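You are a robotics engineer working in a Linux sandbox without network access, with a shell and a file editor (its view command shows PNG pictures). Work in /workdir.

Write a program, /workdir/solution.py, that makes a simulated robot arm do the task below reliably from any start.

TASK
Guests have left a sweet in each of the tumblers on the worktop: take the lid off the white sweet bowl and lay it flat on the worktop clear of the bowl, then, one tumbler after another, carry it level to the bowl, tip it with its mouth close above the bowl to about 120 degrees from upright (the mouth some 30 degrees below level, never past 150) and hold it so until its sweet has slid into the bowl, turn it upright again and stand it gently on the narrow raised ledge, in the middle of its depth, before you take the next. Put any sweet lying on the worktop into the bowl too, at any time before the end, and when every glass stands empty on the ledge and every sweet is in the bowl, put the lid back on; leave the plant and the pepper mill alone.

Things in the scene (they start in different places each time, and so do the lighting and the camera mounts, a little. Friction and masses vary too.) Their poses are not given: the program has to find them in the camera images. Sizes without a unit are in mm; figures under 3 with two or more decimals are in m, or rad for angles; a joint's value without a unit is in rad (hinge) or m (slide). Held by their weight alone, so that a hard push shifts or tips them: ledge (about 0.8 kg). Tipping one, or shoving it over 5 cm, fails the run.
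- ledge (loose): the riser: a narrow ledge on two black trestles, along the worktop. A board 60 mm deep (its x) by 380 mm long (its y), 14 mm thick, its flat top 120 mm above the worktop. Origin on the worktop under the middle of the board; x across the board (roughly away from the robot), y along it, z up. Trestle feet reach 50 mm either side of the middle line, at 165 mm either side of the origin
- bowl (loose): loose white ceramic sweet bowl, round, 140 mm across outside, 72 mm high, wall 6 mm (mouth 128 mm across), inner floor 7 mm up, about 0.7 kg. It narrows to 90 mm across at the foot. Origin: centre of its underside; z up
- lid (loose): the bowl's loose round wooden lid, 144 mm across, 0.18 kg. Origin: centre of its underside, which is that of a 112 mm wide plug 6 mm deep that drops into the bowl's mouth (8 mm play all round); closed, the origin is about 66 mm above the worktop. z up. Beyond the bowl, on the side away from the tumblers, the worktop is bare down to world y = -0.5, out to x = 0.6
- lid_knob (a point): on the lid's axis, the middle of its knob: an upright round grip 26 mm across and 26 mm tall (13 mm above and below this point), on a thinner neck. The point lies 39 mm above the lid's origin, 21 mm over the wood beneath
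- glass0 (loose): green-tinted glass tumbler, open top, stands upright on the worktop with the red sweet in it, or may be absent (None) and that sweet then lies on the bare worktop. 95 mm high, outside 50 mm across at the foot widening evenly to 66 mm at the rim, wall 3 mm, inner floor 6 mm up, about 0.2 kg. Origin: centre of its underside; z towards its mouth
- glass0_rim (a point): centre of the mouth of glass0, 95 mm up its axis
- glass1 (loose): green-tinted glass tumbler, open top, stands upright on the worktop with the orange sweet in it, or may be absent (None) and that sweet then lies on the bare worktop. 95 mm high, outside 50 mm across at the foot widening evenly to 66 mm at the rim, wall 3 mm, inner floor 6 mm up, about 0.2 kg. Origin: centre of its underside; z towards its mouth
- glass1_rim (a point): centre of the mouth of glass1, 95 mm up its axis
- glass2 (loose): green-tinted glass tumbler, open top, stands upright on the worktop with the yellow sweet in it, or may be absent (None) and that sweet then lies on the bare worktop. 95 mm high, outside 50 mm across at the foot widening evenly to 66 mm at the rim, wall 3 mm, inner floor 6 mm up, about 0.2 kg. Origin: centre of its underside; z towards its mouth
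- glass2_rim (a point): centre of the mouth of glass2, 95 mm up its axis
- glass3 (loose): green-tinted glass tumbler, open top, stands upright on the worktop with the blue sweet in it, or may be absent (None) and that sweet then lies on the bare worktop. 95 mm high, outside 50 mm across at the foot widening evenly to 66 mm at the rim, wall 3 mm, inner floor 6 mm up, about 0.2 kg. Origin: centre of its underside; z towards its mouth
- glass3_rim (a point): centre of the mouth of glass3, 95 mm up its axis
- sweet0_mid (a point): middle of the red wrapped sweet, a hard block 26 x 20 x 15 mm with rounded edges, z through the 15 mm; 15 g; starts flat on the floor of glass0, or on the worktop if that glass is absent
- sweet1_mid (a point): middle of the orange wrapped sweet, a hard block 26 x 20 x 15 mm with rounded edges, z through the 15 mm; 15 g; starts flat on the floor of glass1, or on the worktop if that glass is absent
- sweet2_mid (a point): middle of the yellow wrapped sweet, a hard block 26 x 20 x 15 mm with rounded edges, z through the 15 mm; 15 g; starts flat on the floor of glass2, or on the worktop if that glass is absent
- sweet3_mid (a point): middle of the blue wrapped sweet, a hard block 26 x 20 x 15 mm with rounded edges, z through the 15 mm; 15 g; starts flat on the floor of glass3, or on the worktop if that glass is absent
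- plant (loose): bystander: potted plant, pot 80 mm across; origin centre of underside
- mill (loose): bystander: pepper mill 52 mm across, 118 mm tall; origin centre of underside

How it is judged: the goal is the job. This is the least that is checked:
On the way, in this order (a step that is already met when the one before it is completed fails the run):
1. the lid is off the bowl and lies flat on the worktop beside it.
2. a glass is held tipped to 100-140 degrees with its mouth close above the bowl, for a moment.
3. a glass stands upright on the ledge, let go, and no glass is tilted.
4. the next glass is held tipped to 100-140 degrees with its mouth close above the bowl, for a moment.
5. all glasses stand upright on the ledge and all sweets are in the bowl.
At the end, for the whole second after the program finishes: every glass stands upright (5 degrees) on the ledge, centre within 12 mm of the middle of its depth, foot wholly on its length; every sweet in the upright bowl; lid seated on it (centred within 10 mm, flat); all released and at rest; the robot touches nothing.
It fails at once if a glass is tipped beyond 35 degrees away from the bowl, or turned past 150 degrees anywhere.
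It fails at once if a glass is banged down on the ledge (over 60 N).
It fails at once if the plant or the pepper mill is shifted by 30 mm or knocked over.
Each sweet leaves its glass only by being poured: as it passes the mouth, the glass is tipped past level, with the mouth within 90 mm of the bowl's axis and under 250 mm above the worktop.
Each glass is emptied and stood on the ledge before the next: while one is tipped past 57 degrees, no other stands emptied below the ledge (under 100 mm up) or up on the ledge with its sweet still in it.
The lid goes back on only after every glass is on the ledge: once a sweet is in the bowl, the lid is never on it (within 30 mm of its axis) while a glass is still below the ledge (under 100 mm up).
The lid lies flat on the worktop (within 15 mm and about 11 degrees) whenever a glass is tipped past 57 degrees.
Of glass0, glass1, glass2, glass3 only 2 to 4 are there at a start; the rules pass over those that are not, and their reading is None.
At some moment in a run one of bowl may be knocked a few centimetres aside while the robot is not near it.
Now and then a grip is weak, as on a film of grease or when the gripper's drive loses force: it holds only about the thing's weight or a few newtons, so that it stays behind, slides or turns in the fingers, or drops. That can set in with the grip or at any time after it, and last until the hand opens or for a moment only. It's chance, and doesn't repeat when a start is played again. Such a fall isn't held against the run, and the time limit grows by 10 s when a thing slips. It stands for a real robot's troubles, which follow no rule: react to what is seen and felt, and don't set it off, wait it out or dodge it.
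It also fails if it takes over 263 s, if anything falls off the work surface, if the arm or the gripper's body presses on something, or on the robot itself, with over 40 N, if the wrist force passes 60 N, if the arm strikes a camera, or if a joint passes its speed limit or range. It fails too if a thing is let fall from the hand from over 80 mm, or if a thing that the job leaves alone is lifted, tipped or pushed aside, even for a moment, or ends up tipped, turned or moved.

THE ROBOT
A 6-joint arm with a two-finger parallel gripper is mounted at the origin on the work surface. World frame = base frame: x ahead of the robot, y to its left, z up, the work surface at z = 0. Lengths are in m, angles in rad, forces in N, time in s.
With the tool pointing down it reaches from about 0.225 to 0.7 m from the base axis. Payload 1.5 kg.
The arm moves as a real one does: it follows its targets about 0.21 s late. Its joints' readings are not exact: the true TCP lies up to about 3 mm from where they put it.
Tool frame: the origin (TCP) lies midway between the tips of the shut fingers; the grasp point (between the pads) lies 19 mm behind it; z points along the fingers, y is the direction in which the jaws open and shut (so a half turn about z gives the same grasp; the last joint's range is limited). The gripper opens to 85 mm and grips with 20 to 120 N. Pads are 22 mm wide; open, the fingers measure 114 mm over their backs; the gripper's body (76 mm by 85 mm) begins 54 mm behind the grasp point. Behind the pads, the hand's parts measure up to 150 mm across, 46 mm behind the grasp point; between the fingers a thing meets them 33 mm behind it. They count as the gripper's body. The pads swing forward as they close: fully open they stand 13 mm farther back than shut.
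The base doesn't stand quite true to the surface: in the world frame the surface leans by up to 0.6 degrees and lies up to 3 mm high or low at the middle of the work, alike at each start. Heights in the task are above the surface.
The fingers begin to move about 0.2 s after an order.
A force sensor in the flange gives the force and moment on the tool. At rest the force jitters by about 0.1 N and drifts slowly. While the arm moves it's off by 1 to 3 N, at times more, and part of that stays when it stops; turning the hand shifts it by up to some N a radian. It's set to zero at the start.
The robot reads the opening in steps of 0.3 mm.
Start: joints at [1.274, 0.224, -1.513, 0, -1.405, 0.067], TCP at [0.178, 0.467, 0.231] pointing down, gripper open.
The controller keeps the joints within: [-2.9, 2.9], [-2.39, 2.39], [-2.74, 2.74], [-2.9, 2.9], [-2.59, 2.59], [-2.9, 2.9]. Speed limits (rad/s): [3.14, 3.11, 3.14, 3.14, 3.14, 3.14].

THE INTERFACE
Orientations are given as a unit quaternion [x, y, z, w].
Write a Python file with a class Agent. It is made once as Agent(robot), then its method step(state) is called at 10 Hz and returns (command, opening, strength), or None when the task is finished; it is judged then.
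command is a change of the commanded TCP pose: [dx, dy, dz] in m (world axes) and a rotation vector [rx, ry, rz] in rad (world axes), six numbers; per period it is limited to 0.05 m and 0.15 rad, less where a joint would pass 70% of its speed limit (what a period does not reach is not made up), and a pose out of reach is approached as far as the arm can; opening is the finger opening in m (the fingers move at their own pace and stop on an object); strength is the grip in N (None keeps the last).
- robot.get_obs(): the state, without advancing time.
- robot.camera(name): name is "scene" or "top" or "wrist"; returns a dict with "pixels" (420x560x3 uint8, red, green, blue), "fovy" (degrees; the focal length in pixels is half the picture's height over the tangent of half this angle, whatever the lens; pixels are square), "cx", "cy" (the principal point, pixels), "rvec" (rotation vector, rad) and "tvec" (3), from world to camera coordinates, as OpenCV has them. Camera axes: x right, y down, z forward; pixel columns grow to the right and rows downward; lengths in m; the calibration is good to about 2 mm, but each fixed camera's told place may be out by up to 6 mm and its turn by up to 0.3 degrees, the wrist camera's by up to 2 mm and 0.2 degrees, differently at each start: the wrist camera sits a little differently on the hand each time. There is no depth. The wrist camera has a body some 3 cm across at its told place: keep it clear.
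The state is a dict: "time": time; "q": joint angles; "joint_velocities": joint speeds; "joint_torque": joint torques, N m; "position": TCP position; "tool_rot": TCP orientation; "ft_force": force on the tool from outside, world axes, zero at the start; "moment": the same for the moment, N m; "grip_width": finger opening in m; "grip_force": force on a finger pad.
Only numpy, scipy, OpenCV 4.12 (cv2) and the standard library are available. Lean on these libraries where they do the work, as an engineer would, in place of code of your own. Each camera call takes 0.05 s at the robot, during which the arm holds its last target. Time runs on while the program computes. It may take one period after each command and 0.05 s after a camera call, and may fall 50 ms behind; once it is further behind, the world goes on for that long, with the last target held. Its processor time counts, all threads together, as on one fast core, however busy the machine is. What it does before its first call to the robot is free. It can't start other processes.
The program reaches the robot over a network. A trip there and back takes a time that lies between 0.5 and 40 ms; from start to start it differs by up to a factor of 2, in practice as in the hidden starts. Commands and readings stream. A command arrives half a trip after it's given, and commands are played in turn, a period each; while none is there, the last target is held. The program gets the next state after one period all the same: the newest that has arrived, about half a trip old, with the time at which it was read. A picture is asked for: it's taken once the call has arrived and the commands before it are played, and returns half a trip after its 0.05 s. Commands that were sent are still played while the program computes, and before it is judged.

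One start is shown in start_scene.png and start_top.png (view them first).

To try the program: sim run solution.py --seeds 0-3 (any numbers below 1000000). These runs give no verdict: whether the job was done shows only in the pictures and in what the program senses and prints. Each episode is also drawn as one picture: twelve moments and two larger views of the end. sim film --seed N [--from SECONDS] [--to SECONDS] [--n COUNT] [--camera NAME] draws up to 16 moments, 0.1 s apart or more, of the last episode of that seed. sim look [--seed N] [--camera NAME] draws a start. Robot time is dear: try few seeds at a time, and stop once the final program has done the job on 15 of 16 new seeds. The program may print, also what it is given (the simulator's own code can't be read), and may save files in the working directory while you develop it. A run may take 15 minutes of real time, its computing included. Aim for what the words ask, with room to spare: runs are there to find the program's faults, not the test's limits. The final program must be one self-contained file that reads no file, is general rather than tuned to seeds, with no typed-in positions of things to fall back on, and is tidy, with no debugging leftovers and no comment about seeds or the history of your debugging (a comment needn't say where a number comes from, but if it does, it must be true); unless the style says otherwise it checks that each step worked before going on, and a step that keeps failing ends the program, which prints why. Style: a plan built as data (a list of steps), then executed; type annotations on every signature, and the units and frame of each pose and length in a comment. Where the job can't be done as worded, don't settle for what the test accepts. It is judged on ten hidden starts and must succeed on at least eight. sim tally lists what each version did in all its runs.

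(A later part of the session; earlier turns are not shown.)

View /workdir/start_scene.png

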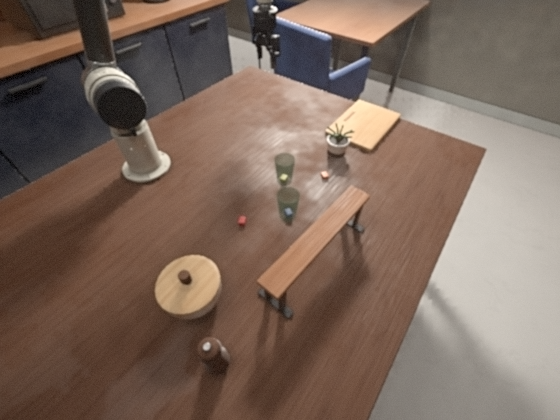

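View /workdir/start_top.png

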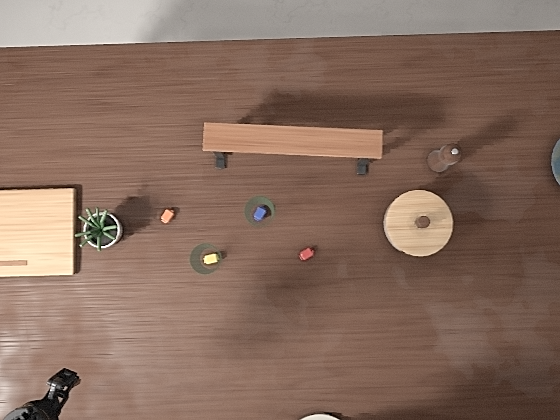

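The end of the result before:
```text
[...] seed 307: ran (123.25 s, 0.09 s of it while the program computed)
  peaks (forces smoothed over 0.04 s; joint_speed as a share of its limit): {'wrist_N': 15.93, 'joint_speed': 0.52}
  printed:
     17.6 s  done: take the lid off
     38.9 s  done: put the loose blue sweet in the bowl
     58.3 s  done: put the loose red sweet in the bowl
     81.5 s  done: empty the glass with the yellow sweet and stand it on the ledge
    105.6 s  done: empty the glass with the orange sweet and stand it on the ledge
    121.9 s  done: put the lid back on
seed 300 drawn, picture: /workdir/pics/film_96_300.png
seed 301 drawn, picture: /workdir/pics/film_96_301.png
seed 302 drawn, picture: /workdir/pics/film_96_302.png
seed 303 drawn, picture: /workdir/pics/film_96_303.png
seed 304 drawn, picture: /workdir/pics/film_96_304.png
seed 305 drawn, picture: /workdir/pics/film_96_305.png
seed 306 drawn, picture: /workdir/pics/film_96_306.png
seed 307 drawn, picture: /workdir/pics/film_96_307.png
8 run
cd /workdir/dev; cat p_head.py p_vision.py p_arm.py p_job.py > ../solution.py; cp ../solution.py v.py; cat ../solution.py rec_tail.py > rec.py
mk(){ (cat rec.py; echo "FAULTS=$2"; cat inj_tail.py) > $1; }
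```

```bash
cd /workdir; sed -n 290,560p dev/p_job.py
```

```bash
cd /workdir; sim tally solution.py; sim tally dev/rec.py; sim tally dev/i2.py; cat dev/rec_tail.py; tail -5 dev/i2.py; cat dev/inj_tail.py; grep FAULTS= dev/i2.py dev/i1.py
```

```text
        fit = fit_outlines([view], "white", bowl_outline, at_height(rims[0], 0.0), 0.008, 0.2)
        if fit.support < 0.4:
            raise StepFailed("the wrist camera does not find the bowl's rim")
        self.bowl = at_height(fit.values, 0.0)
        seen = self.spot_bowl("scene")
        if seen is not None and gap(seen, self.bowl) < 0.022:
            self.bias["scene"] = self.bowl - seen
        shares = colour_shares(view, circle(at_height(self.bowl, BOWL_HEIGHT), BOWL_RADIUS - 0.01))
        return {colour for colour, share in shares.items() if share > 0.008}

    def measure_lid(self) -> Motion:
        """Find the lid wherever it lies; returns its axis (world)."""
        for _ in range(3):
            aim = self.lid + LID_TOP * UP
            view = yield from self.look_from(viewpoint(aim, 0.27, hand(azimuth(aim))))
            guesses = [find_lid(view, z, 0.4) for z in (0.0, LID_SEAT / 2, LID_SEAT)]
            fits = [fit_outlines([view], "pale", lambda p: lid_outlines(p[:3], unit(np.append(p[3:], 1.0))),
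                                 [*guess, 0.0, 0.0], 0.014, 0.1) for guess in guesses if guess is not None]
            best = max(fits, key=lambda fit: fit.supports.mean(), default=None)
            if best is None or best.support < 0.55:
                yield from self.stand_aside()
                seen = find_lid(self.view("top"), LID_SEAT / 2, 0.5)
                self.lid = self.lid if seen is None else seen + self.bias["top"]
                continue
            self.lid, axis = best.values[:3], unit(np.append(best.values[3:], 1.0))
            if gap(self.lid, aim) < 0.02:
                return axis if tilt_of(axis) > np.radians(4) else UP
        raise StepFailed("the lid is not to be seen")

    def measure_glass(self, view: View, glass: Glass) -> bool:
        """Refine where a glass is; False if the picture does not show it there."""
        if tilt_of(glass.axis) > 0:
            fit = fit_outlines([view], "green", lambda p: glass_silhouette(p, glass.axis), glass.foot, 0.008, 0.025)
            if fit.support > 0.45:
                glass.foot = fit.values
            return fit.support > 0.45

        def fit_from(start: Array) -> Fit:
            return fit_outlines([view], "green", lambda p: glass_close_up(at_height(p, glass.foot[2])),
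                                start[:2], 0.008, 0.025)
        best = fit_from(glass.foot)
        if best.support < 0.75:
            starts = circle(glass.foot, 0.015, count=6)
            best = max([best, *map(fit_from, starts)], key=lambda fit: fit.support)
        if best.support < 0.5:
            return False
        glass.foot = at_height(best.values, glass.foot[2])
        return True

    def measure_hold(self) -> View:
        """Update how the glass sits in the hand, which must be still."""
        view, pose = self.view("wrist"), self.arm.pose

        def fit_from(point: Array, slant: float, reach: float) -> Fit:
            return fit_outlines([view], "green", lambda p: glass_close_up(*Hold(p[:3], p[3]).placed(pose)),
                                [*point, slant], reach, 0.025)

        def merit(fit: Fit) -> float:
            """The rim alone fits two ways; the floor and the least turn tell which is right."""
            rim, _, floor = fit.supports
            return rim + 1.5 * floor - 0.2 * abs(fit.values[3] - self.hold.slant)

        fits = [fit_from(self.hold.point, self.hold.slant, 0.006)]
        if fits[0].support < 0.7:
            fits += [fit_from(self.hold.point - slide * self.hold.axis, self.hold.slant + turn, 0.012)
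                     for slide in (0.0, 0.012, 0.024) for turn in np.arange(-1.0, 0.6, 0.25)]
        best = max((fit for fit in fits if fit.support > 0.4), key=merit, default=None)
        if best is None:
            raise Slipped("the glass is not to be seen in the hand")
        self.hold = Hold(best.values[:3], best.values[3])
        return view

    def lid_sag(self) -> float:
        """How far (m) the lid hangs below where it was gripped."""
        view, origin = self.view("wrist"), self.arm.pose.to_world(LID_IN_HAND)
        fit = max((fit_outlines([view], "pale", lambda p: lid_outlines(p)[:1], origin - sag * UP, 0.008, 0.1)
                   for sag in (0.0, 0.022)), key=lambda each: each.support)
        if fit.support < 0.35:
            raise Slipped("the lid is not to be seen in the hand")
        return float(origin[2] - fit.values[2])

    # ---- moving about

    def ledge_block(self) -> Block:
        along = heading(self.ledge[2] + np.pi / 2) * (LEDGE_LENGTH / 2 - 0.01)
        return Block(at_height(self.ledge, 0.0), LEDGE_DEPTH / 2 + 0.002, LEDGE_HEIGHT, along)

    def obstacles(self, but: Glass | None = None) -> list[Obstacle]:
        blocks = [self.ledge_block(), Basin(self.bowl), Block(self.lid, LID_RADIUS, self.lid[2] + LID_TOP),
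                  Block(self.lid, KNOB_RADIUS, self.lid[2] + LID_KNOB + 0.013)]
        blocks += [Block(place, 0.06, 0.14) for place in self.bystanders]
        return blocks + [Block(glass.foot, GLASS_RIM_RADIUS, glass.foot[2] + GLASS_HEIGHT)
                         for glass in self.glasses if glass is not but]

    def travel(self, goal: Pose, speed: float = 0.32) -> Motion:
        """Go up as far as needed, across, and down to the goal, at up to speed (m/s)."""
        start, spheres, blocks = self.arm.target, hand_spheres(self.arm.opening), self.obstacles()
        for z in np.arange(max(start.position[2], goal.position[2]), 0.40, 0.02):
            across = [Pose(at_height(pose.position, z), pose.rotation) for pose in (start, goal)]
            # Turning by way of fingers-down keeps the last joint within its range.
            middle = (across[0].position + across[1].position) / 2
            for corners in (across, [across[0], Pose(middle, hand(azimuth(middle))), across[1]]):
                if clearance(densify(corners), spheres, blocks) > 0.025 and self.arm.can_follow([*corners, goal]):
                    yield from self.arm.move(*corners, goal, speed=speed)
                    yield from self.arm.settle()
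                    return
        raise StepFailed(f"there is no free way to {np.round(goal.position, 3)}")

    def roomiest(self, approaches: Sequence[list[Pose]], spheres: Array, blocks: Sequence[Obstacle]) -> int:
        """Index of the first reachable approach with ample room, or else of the one with the most."""
        best, most = None, -0.003
        for index, corners in enumerate(approaches):
            room = clearance(densify(corners), spheres, blocks)
            above = at_height(corners[0].position, 0.22)
            if room > most and self.arm.can_follow([Pose(above, hand(azimuth(above))), *corners]):
                best, most = index, room
                if room > 0.015:
                    break
        if best is None:
            raise StepFailed("there is no room for the hand")
        return best

    def grip(self, name: str, least: float, most: float, tolerance: float, firm: bool = False) -> Motion:
        """Close on a thing of this width (m), then watch the grip until the release.

        The watch objects if the width changes by the tolerance (m) or, if firm, the force fades.
        """
        arm = self.arm
        self.gripped_at, self.opened_to = arm.pose, arm.opening
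        yield from arm.set_fingers(0.0)
        width = arm.width
        if not least < width < most:
            raise StepFailed(f"the fingers closed to {width * 1000:.0f} mm on the {name}")
        if arm.grip_is_weak:
            raise Slipped(f"the grip on the {name} is weak")

        def watch() -> None:
            if abs(arm.width - width) > tolerance or (firm and arm.grip_is_weak):
                raise Slipped(f"the {name} slips in the fingers")
        arm.watch = watch

    def lifted(self) -> bool:
        """Whether the hand has left the place where it closed."""
        return bool(np.linalg.norm(self.arm.pose.position - self.gripped_at.position) > 0.004)

    def release(self, opening: float, back: float) -> Motion:
        """Open the hand to opening (m) and draw it back (m) along the fingers."""
        self.arm.watch = None
        yield from self.arm.set_fingers(opening)
        yield from self.arm.move(self.arm.target.backed(back), speed=0.15)

    def pause(self) -> Motion:
        yield from self.arm.wait(0.5)

    # ---- the lid

    def pick_up_lid(self) -> Motion:
        """Grip the knob and lift the lid, level, to above the bowl's rim."""
        arm = self.arm
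        arm.opening = KNOB_OPENING
        axis = yield from self.measure_lid()
        if self.seat_z is None:
            self.bowl, self.seat_z = at_height(self.lid, 0.0), self.lid[2]
        rotation = Rotation.from_matrix(swing(axis)) * hand(azimuth(self.lid))
        grasp = pose_with(LID_IN_HAND, self.lid, rotation)
        yield from arm.move(grasp.backed(0.05), grasp, speed=0.15)
        yield from arm.settle()
        yield from self.grip("lid's knob", 0.021, 0.030, 0.004)
        high = pose_with(LID_IN_HAND, at_height(self.lid, OVER_BOWL + 0.005), hand(azimuth(self.lid)))
        yield from arm.move(grasp.moved(0.015 * UP), high, speed=0.12)
        yield from arm.settle()
        if self.lid_sag() > 0.008:
            raise Slipped("the lid slid down in the fingers")

    def lower_lid(self, origin: Array) -> Motion:
        """Carry the lid over a world point and down until it touches; returns its origin's z."""
        arm = self.arm
        goal = pose_with(LID_IN_HAND, origin, hand(azimuth(origin)))
        yield from arm.move(Pose(at_height(goal.position, arm.target.position[2]), goal.rotation), speed=0.2)
        yield from arm.settle()
        sag = max(self.lid_sag(), 0.0)
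        yield from arm.move(goal.moved((0.012 + sag) * UP), speed=0.12)
        yield from arm.settle()
        if not (yield from arm.touch_down(0.022 + sag)):
            raise StepFailed("the lid touches nothing")
        return arm.pose.to_world(LID_IN_HAND)[2] - self.lid_sag()

    def lid_rest(self) -> Array:
        """A place (world) on the bare worktop beyond the bowl, 90 mm clear of it."""
        apart = BOWL_RADIUS + LID_RADIUS + 0.09
        y = max(self.bowl[1] - 0.95 * apart, -0.5 + LID_RADIUS + 0.01)
        return np.array([self.bowl[0] - np.sqrt(apart ** 2 - (self.bowl[1] - y) ** 2), y, 0.0])

    def lay_lid_down(self) -> Motion:
        rest = self.lid_rest()
        yield from self.lower_lid(rest)
        self.lid = rest
        yield from self.release(KNOB_OPENING, 0.06)

    def check_lid_off(self) -> Motion:
        axis = yield from self.measure_lid()
        if tilt_of(axis) > 0 or self.lid[2] > 0.012 or gap(self.lid, self.bowl) < BOWL_RADIUS + LID_RADIUS + 0.03:
            raise StepFailed("the lid does not lie flat and clear of the bowl")

    def seat_lid(self) -> Motion:
        self.track_bowl()
        z = yield from self.lower_lid(at_height(self.bowl, self.seat_z))
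        if z > self.seat_z + 0.0035:
            raise StepFailed(f"the lid stops {(z - self.seat_z) * 1000:.0f} mm above its seat")
        self.lid = at_height(self.bowl, self.seat_z)
        yield from self.release(KNOB_OPENING, 0.06)

    def check_lid_on(self) -> Motion:
        axis = yield from self.measure_lid()
        if tilt_of(axis) > 0 or abs(self.lid[2] - self.seat_z) > 0.004:
            raise StepFailed("the lid is not seated")

    def recover_lid(self) -> Motion:
        """Lay the lid down if it is still in the hand, and open the hand for a new grip."""
        arm = self.arm
        arm.watch = None
        yield from arm.settle()
        if arm.opening > 0:
            return
        origin = arm.pose.to_world(LID_IN_HAND)
        if self.lifted() and 0.02 < arm.width < 0.03:
            origin -= self.lid_sag() * UP
            if gap(origin, self.lid) > 0.03:
                yield from arm.move(arm.target.moved(UP * max(OVER_BOWL - origin[2], 0.0)), speed=0.12)
                yield from self.lay_lid_down()
                return
            if origin[2] > self.lid[2] + 0.005:
                yield from self.lower_lid(self.lid)
        else:
            self.lid = at_height(origin, min(origin[2], LID_SEAT))
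        yield from self.release(KNOB_OPENING, 0.06)

    # ---- loose sweets

    def pick_up_sweet(self, sweet: Sweet) -> Motion:
        """Look at the sweet from close by, feel for the worktop beside it, grip it and lift it."""
        arm = self.arm
        arm.opening = SWEET_OPENING
        view = yield from self.look_from(viewpoint(sweet.position, 0.29, hand(azimuth(sweet.position))))
        seen = min(find_sweets(view), key=lambda each: gap(each.position, sweet.position), default=None)
        if seen is None or gap(seen.position, sweet.position) > 0.03:
            raise StepFailed("the sweet is not where it was seen")
        sweet.position = seen.position
        # Jaws across its width if there is room, else along its length; the least turn first.
        turn = (seen.yaw - azimuth(seen.position) + np.pi / 2) % np.pi - np.pi / 2
        turns = turn - np.sign(turn) * np.pi / 2 * np.array([0, 1, -1, 2])
        rotations = [hand(azimuth(seen.position) + each) for each in turns]
        approaches = [[Pose(at_height(seen.position, z), rotation) for z in (0.14, 0.010)] for rotation in rotations]
        above, low = approaches[self.roomiest(approaches, hand_spheres(SWEET_OPENING), self.obstacles())]
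        yield from self.travel(above)
        yield from arm.move(low.moved(0.012 * UP), speed=0.18)
        yield from arm.move(low, speed=0.04)
        yield from arm.settle()
        if not (yield from arm.touch_down(0.026, speed=0.007)) or arm.pose.position[2] > 0.008:
            raise StepFailed("the fingers do not reach the worktop beside the sweet")
        # Lift right off, as the joints stick, and come back leaving room for the pads' forward swing.
        grasp = Pose(at_height(low.position, arm.pose.position[2] + 0.006), low.rotation)
        yield from arm.move(grasp.moved(0.012 * UP))
        yield from arm.move(grasp)
        yield from arm.settle()
        yield from self.grip("sweet", 0.011, 0.036, 0.009)
        yield from arm.move(above, speed=0.18)

    def lower_into_bowl(self) -> Motion:
        """Bring the sweet in the hand low into the bowl, beside the one before it."""
        rotation = hand(azimuth(self.bowl))
```

```text
versions 1-12: 68 runs
version 13, dev/rec.py: 4 runs, on seeds 200-203; peak wrist force 16 N, highest fall 78 mm, largest shift of a thing to be left alone 0 mm
version 14, dev/i2.py: 1 runs, on seeds 6; peak wrist force 10 N, highest fall 55 mm, largest shift of a thing to be left alone 0 mm
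version 15, dev/i1.py: 1 runs, on seeds 5; peak wrist force 13 N, highest fall 25 mm, largest shift of a thing to be left alone 0 mm
version 16, dev/rec.py: 4 runs, on seeds 204-207; peak wrist force 21 N, highest fall 65 mm, largest shift of a thing to be left alone 0 mm
version 17, dev/rec.py: 4 runs, on seeds 207-210; peak wrist force 20 N, highest fall 67 mm, largest shift of a thing to be left alone 0 mm
version 18, dev/i2.py: 1 runs, on seeds 2; peak wrist force 15 N, highest fall 61 mm, largest shift of a thing to be left alone 0 mm
version 19, dev/i1.py: 1 runs, on seeds 1; peak wrist force 14 N, highest fall 77 mm, largest shift of a thing to be left alone 0 mm
version 20, i1.py: 1 runs, on seeds 1; peak wrist force 13 N, highest fall 66 mm, largest shift of a thing to be left alone 0 mm
version 21, dev/i1.py: 1 runs, on seeds 1; peak wrist force 13 N, highest fall 66 mm, largest shift of a thing to be left alone 0 mm
version 22, dev/i2.py: 1 runs, on seeds 2; peak wrist force 15 N, highest fall 84 mm, largest shift of a thing to be left alone 0 mm
version 23, dev/i1.py: 1 runs, on seeds 1; peak wrist force 15 N, highest fall 66 mm, largest shift of a thing to be left alone 0 mm
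version 24, solution.py as it stands: 16 runs, on seeds 300-315; peak wrist force 22 N, highest fall 84 mm, largest shift of a thing to be left alone 0 mm
versions 1-12: 68 runs
version 13, dev/rec.py: 4 runs, on seeds 200-203; peak wrist force 16 N, highest fall 78 mm, largest shift of a thing to be left alone 0 mm
version 14, dev/i2.py: 1 runs, on seeds 6; peak wrist force 10 N, highest fall 55 mm, largest shift of a thing to be left alone 0 mm
version 15, dev/i1.py: 1 runs, on seeds 5; peak wrist force 13 N, highest fall 25 mm, largest shift of a thing to be left alone 0 mm
version 16, dev/rec.py: 4 runs, on seeds 204-207; peak wrist force 21 N, highest fall 65 mm, largest shift of a thing to be left alone 0 mm
version 17, dev/rec.py: 4 runs, on seeds 207-210; peak wrist force 20 N, highest fall 67 mm, largest shift of a thing to be left alone 0 mm
version 18, dev/i2.py: 1 runs, on seeds 2; peak wrist force 15 N, highest fall 61 mm, largest shift of a thing to be left alone 0 mm
version 19, dev/i1.py: 1 runs, on seeds 1; peak wrist force 14 N, highest fall 77 mm, largest shift of a thing to be left alone 0 mm
version 20, i1.py: 1 runs, on seeds 1; peak wrist force 13 N, highest fall 66 mm, largest shift of a thing to be left alone 0 mm
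version 21, dev/i1.py: 1 runs, on seeds 1; peak wrist force 13 N, highest fall 66 mm, largest shift of a thing to be left alone 0 mm
version 22, dev/i2.py: 1 runs, on seeds 2; peak wrist force 15 N, highest fall 84 mm, largest shift of a thing to be left alone 0 mm
version 23, dev/i1.py: 1 runs, on seeds 1; peak wrist force 15 N, highest fall 66 mm, largest shift of a thing to be left alone 0 mm
version 24, solution.py: 16 runs, on seeds 300-315; peak wrist force 22 N, highest fall 84 mm, largest shift of a thing to be left alone 0 mm
The program as it stands hasn't run.
versions 1-12: 68 runs
version 13, dev/rec.py: 4 runs, on seeds 200-203; peak wrist force 16 N, highest fall 78 mm, largest shift of a thing to be left alone 0 mm
version 14, dev/i2.py: 1 runs, on seeds 6; peak wrist force 10 N, highest fall 55 mm, largest shift of a thing to be left alone 0 mm
version 15, dev/i1.py: 1 runs, on seeds 5; peak wrist force 13 N, highest fall 25 mm, largest shift of a thing to be left alone 0 mm
version 16, dev/rec.py: 4 runs, on seeds 204-207; peak wrist force 21 N, highest fall 65 mm, largest shift of a thing to be left alone 0 mm
version 17, dev/rec.py: 4 runs, on seeds 207-210; peak wrist force 20 N, highest fall 67 mm, largest shift of a thing to be left alone 0 mm
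version 18, dev/i2.py: 1 runs, on seeds 2; peak wrist force 15 N, highest fall 61 mm, largest shift of a thing to be left alone 0 mm
version 19, dev/i1.py: 1 runs, on seeds 1; peak wrist force 14 N, highest fall 77 mm, largest shift of a thing to be left alone 0 mm
version 20, i1.py: 1 runs, on seeds 1; peak wrist force 13 N, highest fall 66 mm, largest shift of a thing to be left alone 0 mm
version 21, dev/i1.py: 1 runs, on seeds 1; peak wrist force 13 N, highest fall 66 mm, largest shift of a thing to be left alone 0 mm
version 22, dev/i2.py as it stands: 1 runs, on seeds 2; peak wrist force 15 N, highest fall 84 mm, largest shift of a thing to be left alone 0 mm
version 23, dev/i1.py: 1 runs, on seeds 1; peak wrist force 15 N, highest fall 66 mm, largest shift of a thing to be left alone 0 mm
version 24, solution.py: 16 runs, on seeds 300-315; peak wrist force 22 N, highest fall 84 mm, largest shift of a thing to be left alone 0 mm


import pickle as _pk, os as _os, sys as _sys, time as _t, traceback as _tb
_Base=Agent
class _Rob:
    def __init__(s,r,a): s.r=r; s.a=a
    def get_obs(s): return s.r.get_obs()
    def camera(s,n):
        d=s.r.camera(n); f=_sys._getframe(2)
        'spot' in f.f_code.co_name or s.a.pics.append((f.f_code.co_name+'<'+f.f_back.f_code.co_name,s.a.arm.state,{n:d})); return d
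class Agent(_Base):
    def __init__(s,robot):
        s.pics=[];s.log=[]; s.raw=robot
        super().__init__(_Rob(robot,s))
    def step(s,st):
        try: c=super().step(st)
        except Exception: print(_tb.format_exc()); c=None
        g=s.commands; names=[]
        while g is not None and getattr(g,'gi_frame',None): names.append(g.gi_code.co_name); g=g.gi_yieldfrom
        s.log.append(('/'.join(names[2:-1]),st,s.arm.target.position,s.arm.opening))
        if c is None or st['time']>258:
            s.pics.append(('end',st,{n:s.raw.camera(n) for n in ('top','scene','wrist')}))
            f='/workdir/dev/rec/%s_%d.pkl'%(_t.strftime('%H%M%S'),int(s.pics[0][2]['top']['pixels'].sum())%1000)
            _pk.dump((s.log,s.pics),open(f,'wb')); j=s.job
            print('REC',f,'miss',[np.round((g.foot-j.ledge_spot(g))*1000,1).tolist() for g in j.glasses],'lid',np.round((j.lid-at_height(j.bowl,j.seat_z or 0))*1000,1))
            return None
        return c
def _wrap():
    ll=Job.lower_lid
    def lower_lid(s,o):
        z=yield from ll(s,o); print('   lid z',round((z-o[2])*1000,1)); return z
    Job.lower_lid=lower_lid
    ss=Job.sweet_share
    def sweet_share(s,g):
        x=ss(s,g); s.dbg=getattr(s,'dbg',[])+[round(x,2)]
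        if s.arm.pose.position[2]>.17:
            print('   share',g.colour,s.dbg[-2:],[round(colour_shares(s.view(c),circle(at_height(s.bowl-b,.02),.045))[g.colour],3) for c,b in s.bias.items()])
        return x
    Job.sweet_share=sweet_share
_wrap()
            if s.n>s.f[0][1]:
                k=s.f.pop(0); s.n=0; s.left=k[2]; s.w=st['grip_width']+k[3]; print('INJECT',round(st['time'],1),k)
        if s.left: s.left-=1; return c[0],s.w,c[2]
        return c
POUR_TILT=np.radians(88)

# development only: fault injection. FAULTS[k] = (phase substring, ticks into it, kind)
_Rec=Agent
class Agent(_Rec):
    def __init__(s,robot):
        super().__init__(robot); s.f=list(FAULTS); s.n=0; s.left=0
    def step(s,st):
        c=super().step(st)
        if c is None: return c
        if s.f and not s.left and s.f[0][0] in s.log[-1][0]:
            s.n+=1
            if s.n>s.f[0][1]:
                k=s.f.pop(0); s.n=0; s.left=k[2]; s.w=st['grip_width']+k[3]; print('INJECT',round(st['time'],1),k)
        if s.left: s.left-=1; return c[0],s.w,c[2]
        return c
dev/i2.py:FAULTS=[]
dev/i1.py:FAULTS=[('stand_on_ledge/move',24,4,.012)]
```

```bash
cd /workdir; sed -n 558,712p dev/p_job.py; cat dev/p_arm.py | sed -n 1,400p
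```

```text
    def lower_into_bowl(self) -> Motion:
        """Bring the sweet in the hand low into the bowl, beside the one before it."""
        rotation = hand(azimuth(self.bowl))
        aside = rotation.apply([0.013 * (-1) ** len(self.delivered), 0.0, 0.0])
        self.track_bowl()
        for _ in range(2):
            yield from self.travel(Pose(at_height(self.bowl + aside, 0.12), rotation), speed=0.25)
            if not self.track_bowl():
                break
        yield from self.arm.move(Pose(at_height(self.bowl + aside, 0.045), rotation), speed=0.15)
        yield from self.arm.settle()

    def drop_sweet(self, sweet: Sweet) -> Motion:
        yield from self.lower_into_bowl()
        yield from self.release(self.arm.width + 0.014, 0.09)
        self.delivered.add(sweet.colour)
        if sweet.colour not in (yield from self.measure_bowl()):
            raise StepFailed("the sweet is not to be seen in the bowl")

    def find_sweet(self, sweet: Sweet) -> Motion:
        """Look for a missing sweet with the fixed cameras; True if it has to be picked up."""
        yield from self.stand_aside()
        for camera in ("top", "scene"):
            for seen in self.sweets_on_worktop(self.view(camera)):
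                seen.position += self.bias[camera]
                if seen.colour == sweet.colour and self.lies_free(seen):
                    sweet.position = seen.position
                    return True
                if seen.colour == sweet.colour and any(gap(seen.position, glass.foot) < GLASS_RIM_RADIUS
                                                       for glass in self.glasses if not glass.emptied):
                    self.delivered.add(sweet.colour)  # it has dropped into a glass, and is poured with it
        if sweet.colour not in self.delivered:
            raise StepFailed(f"the {sweet.colour} sweet is nowhere to be seen")
        if not self.shows_in_bowl(sweet.colour):
            print(f"The {sweet.colour} sweet is not to be seen: taking it to be under another or in a glass.")
        return False

    def gather_sweet(self, sweet: Sweet) -> Motion:
        """Put the sweet into the bowl; after a first try, it has to be looked for anew."""
        if sweet in self.loose_sweets:
            self.loose_sweets.remove(sweet)
        elif sweet.colour in (yield from self.measure_bowl()) or not (yield from self.find_sweet(sweet)):
            return
        yield from self.pick_up_sweet(sweet)
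        yield from self.drop_sweet(sweet)

    def gather_strays(self) -> Motion:
        """See that all the sweets are in the bowl, and fetch any that is not."""
        for colour in sorted(set(SWEET_HUES) - (yield from self.measure_bowl())):
            yield from self.gather_sweet(Sweet(colour, np.zeros(3), 0.0))

    def recover_sweet(self) -> Motion:
        """Open the hand low down, so that nothing falls far, and rise."""
        arm = self.arm
        arm.watch = None
        yield from arm.settle()
        if arm.opening == 0 and arm.width > 0.008 and self.lifted():
            yield from self.lower_into_bowl()
        yield from self.release(SWEET_OPENING, max(0.14 - arm.target.position[2], 0.001))

    def stand_aside(self) -> Motion:
        """Draw the arm back so that both fixed cameras see the worktop."""
        yield from self.travel(ASIDE)

    # ---- the glasses

    def ledge_spot(self, glass: Glass, along: float | None = None) -> Array:
        """The world point along (m) from the middle of the ledge's top; by default the glass's place."""
        along = glass.place if along is None else along
        return at_height(self.ledge, LEDGE_HEIGHT) + along * heading(self.ledge[2] + np.pi / 2)

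    def hand_yaw(self, foot: Array) -> float:
        """The hand's yaw for a glass at this world point; on the ledge, well clear of the next glass."""
        yaw = azimuth(foot) + GRIP_SKEW
        return max(yaw, self.ledge[2] + np.radians(42)) if foot[2] > LEDGE_HEIGHT / 2 else yaw

    def grasps(self, glass: Glass) -> list[tuple[Hold, Pose]]:
        """Ways to grip the glass, the preferred first; the later ones serve after a fall."""
        if tilt_of(glass.axis) == 0:
            holds = STANDING_HOLDS
            rotations = [hand(self.hand_yaw(glass.foot) + turn) for turn in np.radians([0, 12, -10, 24, -18, 40, 60])]
        else:
            holds = LYING_HOLDS
            rotations = [Rotation.from_matrix(swing(glass.axis)) * hand(azimuth(glass.axis) + turn)
                         for turn in np.radians([0, 15, -15, 30, -30, 45, -45])]
        return [(hold, pose_with(hold.foot, glass.foot, rotation * Rotation.from_euler("y", hold.slant)))
                for hold in holds for rotation in rotations]

    def pick_up_glass(self, glass: Glass) -> Motion:
        """Look at the glass from close by, grip it and lift it, upright, to the carrying height."""
        arm = self.arm
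        self.track_bowl()
        arm.opening = FULL_OPEN if gap(glass.foot, self.bowl) > BOWL_RADIUS else IN_BOWL_OPENING
        grasps = self.grasps(glass)
        self.hold, grasp = grasps[self.roomiest([[pose.backed(0.08), pose] for _, pose in grasps],
                                                hand_spheres(arm.opening), [WORKTOP, *self.obstacles(glass)])]
        if not self.measure_glass((yield from self.look_from(grasp.backed(0.08))), glass):
            raise StepFailed("the glass is not where it was seen")
        grasp = pose_with(self.hold.point, glass.foot + GLASS_GRIP_HEIGHT * glass.axis, grasp.rotation)
        yield from arm.move(grasp.backed(0.06), grasp, speed=0.12)
        yield from arm.settle()
        yield from self.grip("glass", 0.053, 0.067, 0.0016, firm=True)
        gripped = self.hold
        lowest = glass_silhouette(glass.foot, glass.axis)[0][0][:, 2].min()
        yield from arm.move(grasp.moved(UP * max(OVER_BOWL - lowest, 0.018)), speed=0.12)
        yield from arm.settle()
        self.measure_hold()
        if tilt_of(glass.axis) > 0:
            yield from self.right_glass(glass)
        elif self.hold.differs(gripped, 0.009, 9):
            raise Slipped("the glass moved in the fingers as it was lifted")

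    def right_glass(self, glass: Glass) -> Motion:
        """Turn a fallen glass upright in the air, by way of fingers-down."""
        high = at_height(self.arm.target.position, 0.19)
        middle = at_height(high, 0.0) * np.clip(np.hypot(*high[:2]), 0.42, 0.58) / np.hypot(*high[:2])
        yield from self.arm.move(Pose(high, self.arm.target.rotation),
                                 Pose(at_height(middle, 0.19), hand(azimuth(middle), np.radians(15))),
                                 self.hold.upright(at_height(middle, 0.12), self.hand_yaw(middle)), speed=0.15)
        yield from self.arm.settle()
        glass.foot, glass.axis = middle, UP

    def plan_pour(self, glass: Glass, tilt: float) -> list[Pose]:
        """A pouring path that swings clear of the ledge and the other glasses."""
        paths = [pour_path(self.hold, self.bowl, tilt, GRIP_SKEW + turn) for turn in np.radians([0, 15, 30])]
        return paths[self.roomiest(paths, self.hold.spheres(), self.obstacles(glass))]

    def carry_to_bowl(self, glass: Glass) -> Motion:
        """Carry the glass level to where the pour starts, swerving if something is in the way."""
        self.track_bowl()
        for _ in range(2):
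            start, goal = self.arm.target, self.plan_pour(glass, POUR_TILT)[0]
            swerves = [np.zeros(3), -0.05 * heading(self.ledge[2]), 0.04 * UP]
            routes = [[start, start.towards(goal, 0.2).moved(each), start.towards(goal, 0.7).moved(each), goal]
                      for each in swerves]
            route = routes[self.roomiest([each[1:] for each in routes], self.hold.spheres(), self.obstacles(glass))]
            yield from self.arm.move(*route, speed=0.2)
            yield from self.arm.settle()
            if not self.track_bowl():
                break

    def sweet_share(self, glass: Glass) -> float:
        """Measure the hold; returns how much of the glass's floor shows its sweet's colour."""
        view = self.measure_hold()
        return colour_shares(view, glass_floor(*self.hold.placed(self.arm.pose)))[glass.colour]

    def shows_in_bowl(self, colour: str) -> bool:
        """Whether the scene camera, which looks in under a raised glass, sees the colour in the bowl."""
        floor = circle(at_height(self.bowl - self.bias["scene"], 0.02), 0.045)
        return colour_shares(self.view("scene"), floor)[colour] > 0.025

    def pour(self, glass: Glass) -> Motion:
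        """Tip the glass over the bowl until its sweet has left it, and turn it upright again."""
        arm, lifted = self.arm, self.hold
        full = self.sweet_share(glass)
# ------------------------------------------------------------------------------------------- arm

PERIOD = 0.1  # s
JOINT_LIMITS = np.array([2.9, 2.39, 2.74, 2.9, 2.59, 2.9])  # rad, either way
# The arm's geometry, fitted to its joint and TCP readings: each joint's axis and the offset (m)
# that follows it, both in that joint's frame.
JOINT_AXES = np.array([[0, 0, 1], [0, 1, 0], [0, -1, 0], [0, 0, 1], [0, -1, 0], [0, 0, 1]], float)
LINKS = np.array([[0, 0.0126, 0.2616], [0, 0, 0.3574], [0, 0, 0.4255], [0, -0.0459, 0],
                  [0, 0, 0], [0, 0, 0.3084]])
FULL_OPEN = 0.085  # m
GRIP = 50.0  # N


@dataclass(frozen=True)
class Pose:
    position: Array  # of the TCP, world, m
    rotation: Rotation  # tool to world

    @property
    def yaw(self) -> float:
        """The yaw, as in hand(), of a pose that is not rolled."""
        return azimuth(self.rotation.apply([0.0, 1.0, 0.0])) + np.pi / 2

    def to_world(self, points: Array) -> Array:
        """Points of the tool frame in the world, m."""
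        return self.position + self.rotation.apply(points)

    def moved(self, shift: Array) -> Pose:
        """Shifted by a world vector (m)."""
        return Pose(self.position + shift, self.rotation)

    def backed(self, distance: float) -> Pose:
        """Drawn back along the fingers by a distance (m)."""
        return Pose(self.to_world(np.array([0.0, 0.0, -distance])), self.rotation)

    def towards(self, other: Pose, share: float) -> Pose:
        turn = (other.rotation * self.rotation.inv()).as_rotvec()
        return Pose(self.position + share * (other.position - self.position),
                    Rotation.from_rotvec(share * turn) * self.rotation)


def hand(yaw: float, slant: float = 0.0, roll: float = 0.0) -> Rotation:
    """Fingers down, swung up by slant towards the direction yaw, then rolled about themselves."""
    return Rotation.from_euler("ZYZ", [yaw, np.pi - slant, np.pi + roll])


def pose_with(tool_point: Array, world_point: Array, rotation: Rotation) -> Pose:
    """The pose that puts a point of the tool frame at a point of the world."""
    return Pose(world_point - rotation.apply(tool_point), rotation)


def solve_joints(pose: Pose, guess: Array) -> Array | None:
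    """Joint angles near the guess that reach the pose; None if out of reach or of range."""
    joints, goal = guess.copy(), pose.rotation.as_matrix()
    for _ in range(20):
        frame, tip, axes, origins = np.eye(3), np.zeros(3), [], []
        for axis, angle, link in zip(JOINT_AXES, joints, LINKS):
            axes.append(frame @ axis)
            origins.append(tip)
            frame = frame @ cv2.Rodrigues(axis * angle)[0]
            tip = tip + frame @ link
        turn = cv2.Rodrigues(goal @ np.diag([-1.0, -1.0, 1.0]) @ frame.T)[0].ravel()
        error = np.concatenate([pose.position - tip, turn])
        if np.abs(error).max() < 3e-4:
            return joints if np.all(np.abs(joints) < JOINT_LIMITS - 0.04) else None
        jacobian = np.hstack([np.cross(axes, tip - np.array(origins)), axes]).T
        change = np.linalg.solve(jacobian.T @ jacobian + 1e-5 * np.eye(6), jacobian.T @ error)
        joints += change * min(1.0, 0.5 / np.abs(change).max())
    return None


def densify(corners: Sequence[Pose]) -> list[Pose]:
    """Poses at most 20 mm and 0.1 rad apart along the straight legs between the corners."""
    poses = [corners[0]]
    for a, b in zip(corners, corners[1:]):
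        size = max(np.linalg.norm(b.position - a.position) / 0.02,
                   (b.rotation * a.rotation.inv()).magnitude() / 0.1)
        poses += [a.towards(b, share) for share in np.linspace(0, 1, int(size) + 2)[1:]]
    return poses


def joint_path(poses: Sequence[Pose], start: Array) -> Array | None:
    """Joint angles along close-spaced poses; None if the arm cannot follow them."""
    path = [start]
    for pose in poses:
        joints = solve_joints(pose, path[-1])
        if joints is None or np.abs(joints - path[-1]).max() > 0.9:
            return None
        path.append(joints)
    return np.array(path[1:])


class Arm:
    """Motions, as generators that yield one command a period."""

    def __init__(self, state: dict[str, Any]) -> None:
        self.state = state
        self.target = self.pose  # the commanded pose
        self.opening = FULL_OPEN  # the commanded opening, m
        self.watch: Callable[[], None] | None = None  # called every period; may raise

    @property
    def pose(self) -> Pose:
        return Pose(np.array(self.state["position"]), Rotation.from_quat(self.state["tool_rot"]))

    @property
    def width(self) -> float:
        return float(self.state["grip_width"])

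    @property
    def grip_is_weak(self) -> bool:
        return bool(self.state["grip_force"] < GRIP / 2)

    def tick(self, target: Pose | None = None) -> Motion:
        """One period, heading for the target or holding the last one."""
        target = target or self.target
        change = np.concatenate([target.position - self.target.position,
                                 (target.rotation * self.target.rotation.inv()).as_rotvec()])
        self.target = target
        yield change, self.opening, GRIP
        if self.watch is not None:
            self.watch()

    def wait(self, seconds: float) -> Motion:
        for _ in range(round(seconds / PERIOD)):
            yield from self.tick()

    def settle(self) -> Motion:
        """Wait until the arm stands still."""
        yield from self.wait(0.3)
        for _ in range(15):
            if np.abs(self.state["joint_velocities"]).max() < 0.012:
                break
            yield from self.tick()

    def can_follow(self, corners: Sequence[Pose]) -> bool:
        return joint_path(densify([self.pose, *corners]), np.array(self.state["q"])) is not None

    def move(self, *corners: Pose, speed: float = 0.3, turn_rate: float = 1.2) -> Motion:
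        """Run through the poses, easing in and out; the peak speeds are in m/s and rad/s."""
        poses = densify([self.target, *corners])
        joints = joint_path(poses, np.array(self.state["q"]))
        if joints is None:
            raise StepFailed(f"the arm cannot reach {np.round(corners[-1].position, 3)}")
        times = np.cumsum([0.0] + [
            max(np.linalg.norm(b.position - a.position) / speed,
                (b.rotation * a.rotation.inv()).magnitude() / turn_rate, np.abs(dq).max() / 1.7, 1e-6)
            for a, b, dq in zip(poses, poses[1:], np.diff(joints, axis=0))])
        rate = np.convolve(np.ones(int(times[-1] / PERIOD) + 1), np.hanning(8)[1:-1])
        for place in np.interp(np.cumsum(rate) / rate.sum() * times[-1], times, np.arange(len(poses))):
            index = min(int(place), len(poses) - 2)
            yield from self.tick(poses[index].towards(poses[index + 1], place - index))

    def set_fingers(self, opening: float) -> Motion:
        """Open or close to opening (m), and wait until the fingers have stopped."""
        self.opening = opening
        yield from self.wait(0.4)
        for _ in range(15):
            before = self.width
            yield from self.tick()
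            if abs(self.width - before) < 0.0004:
                break

    def mean_force(self, periods: int = 2) -> Motion:
        """The force on the tool (world), averaged while holding still."""
        forces = []
        for _ in range(periods):
            yield from self.tick()
            forces.append(self.state["ft_force"])
        return np.mean(forces, axis=0)

    def touch_down(self, depth: float, push: float = 2.5, speed: float = 0.010) -> Motion:
        """Creep down (m/s) until something pushes back by push (N); False if nothing does in depth (m)."""
        free = (yield from self.mean_force())[2]
        floor = self.target.position[2] - depth
        while self.target.position[2] > floor:
            yield from self.tick(self.target.moved(-UP * speed * PERIOD))
            if self.state["ft_force"][2] - free > push:
                lag = self.pose.position[2] - self.target.position[2]
                yield from self.tick(self.target.moved(UP * lag))
                return True
        return False
```

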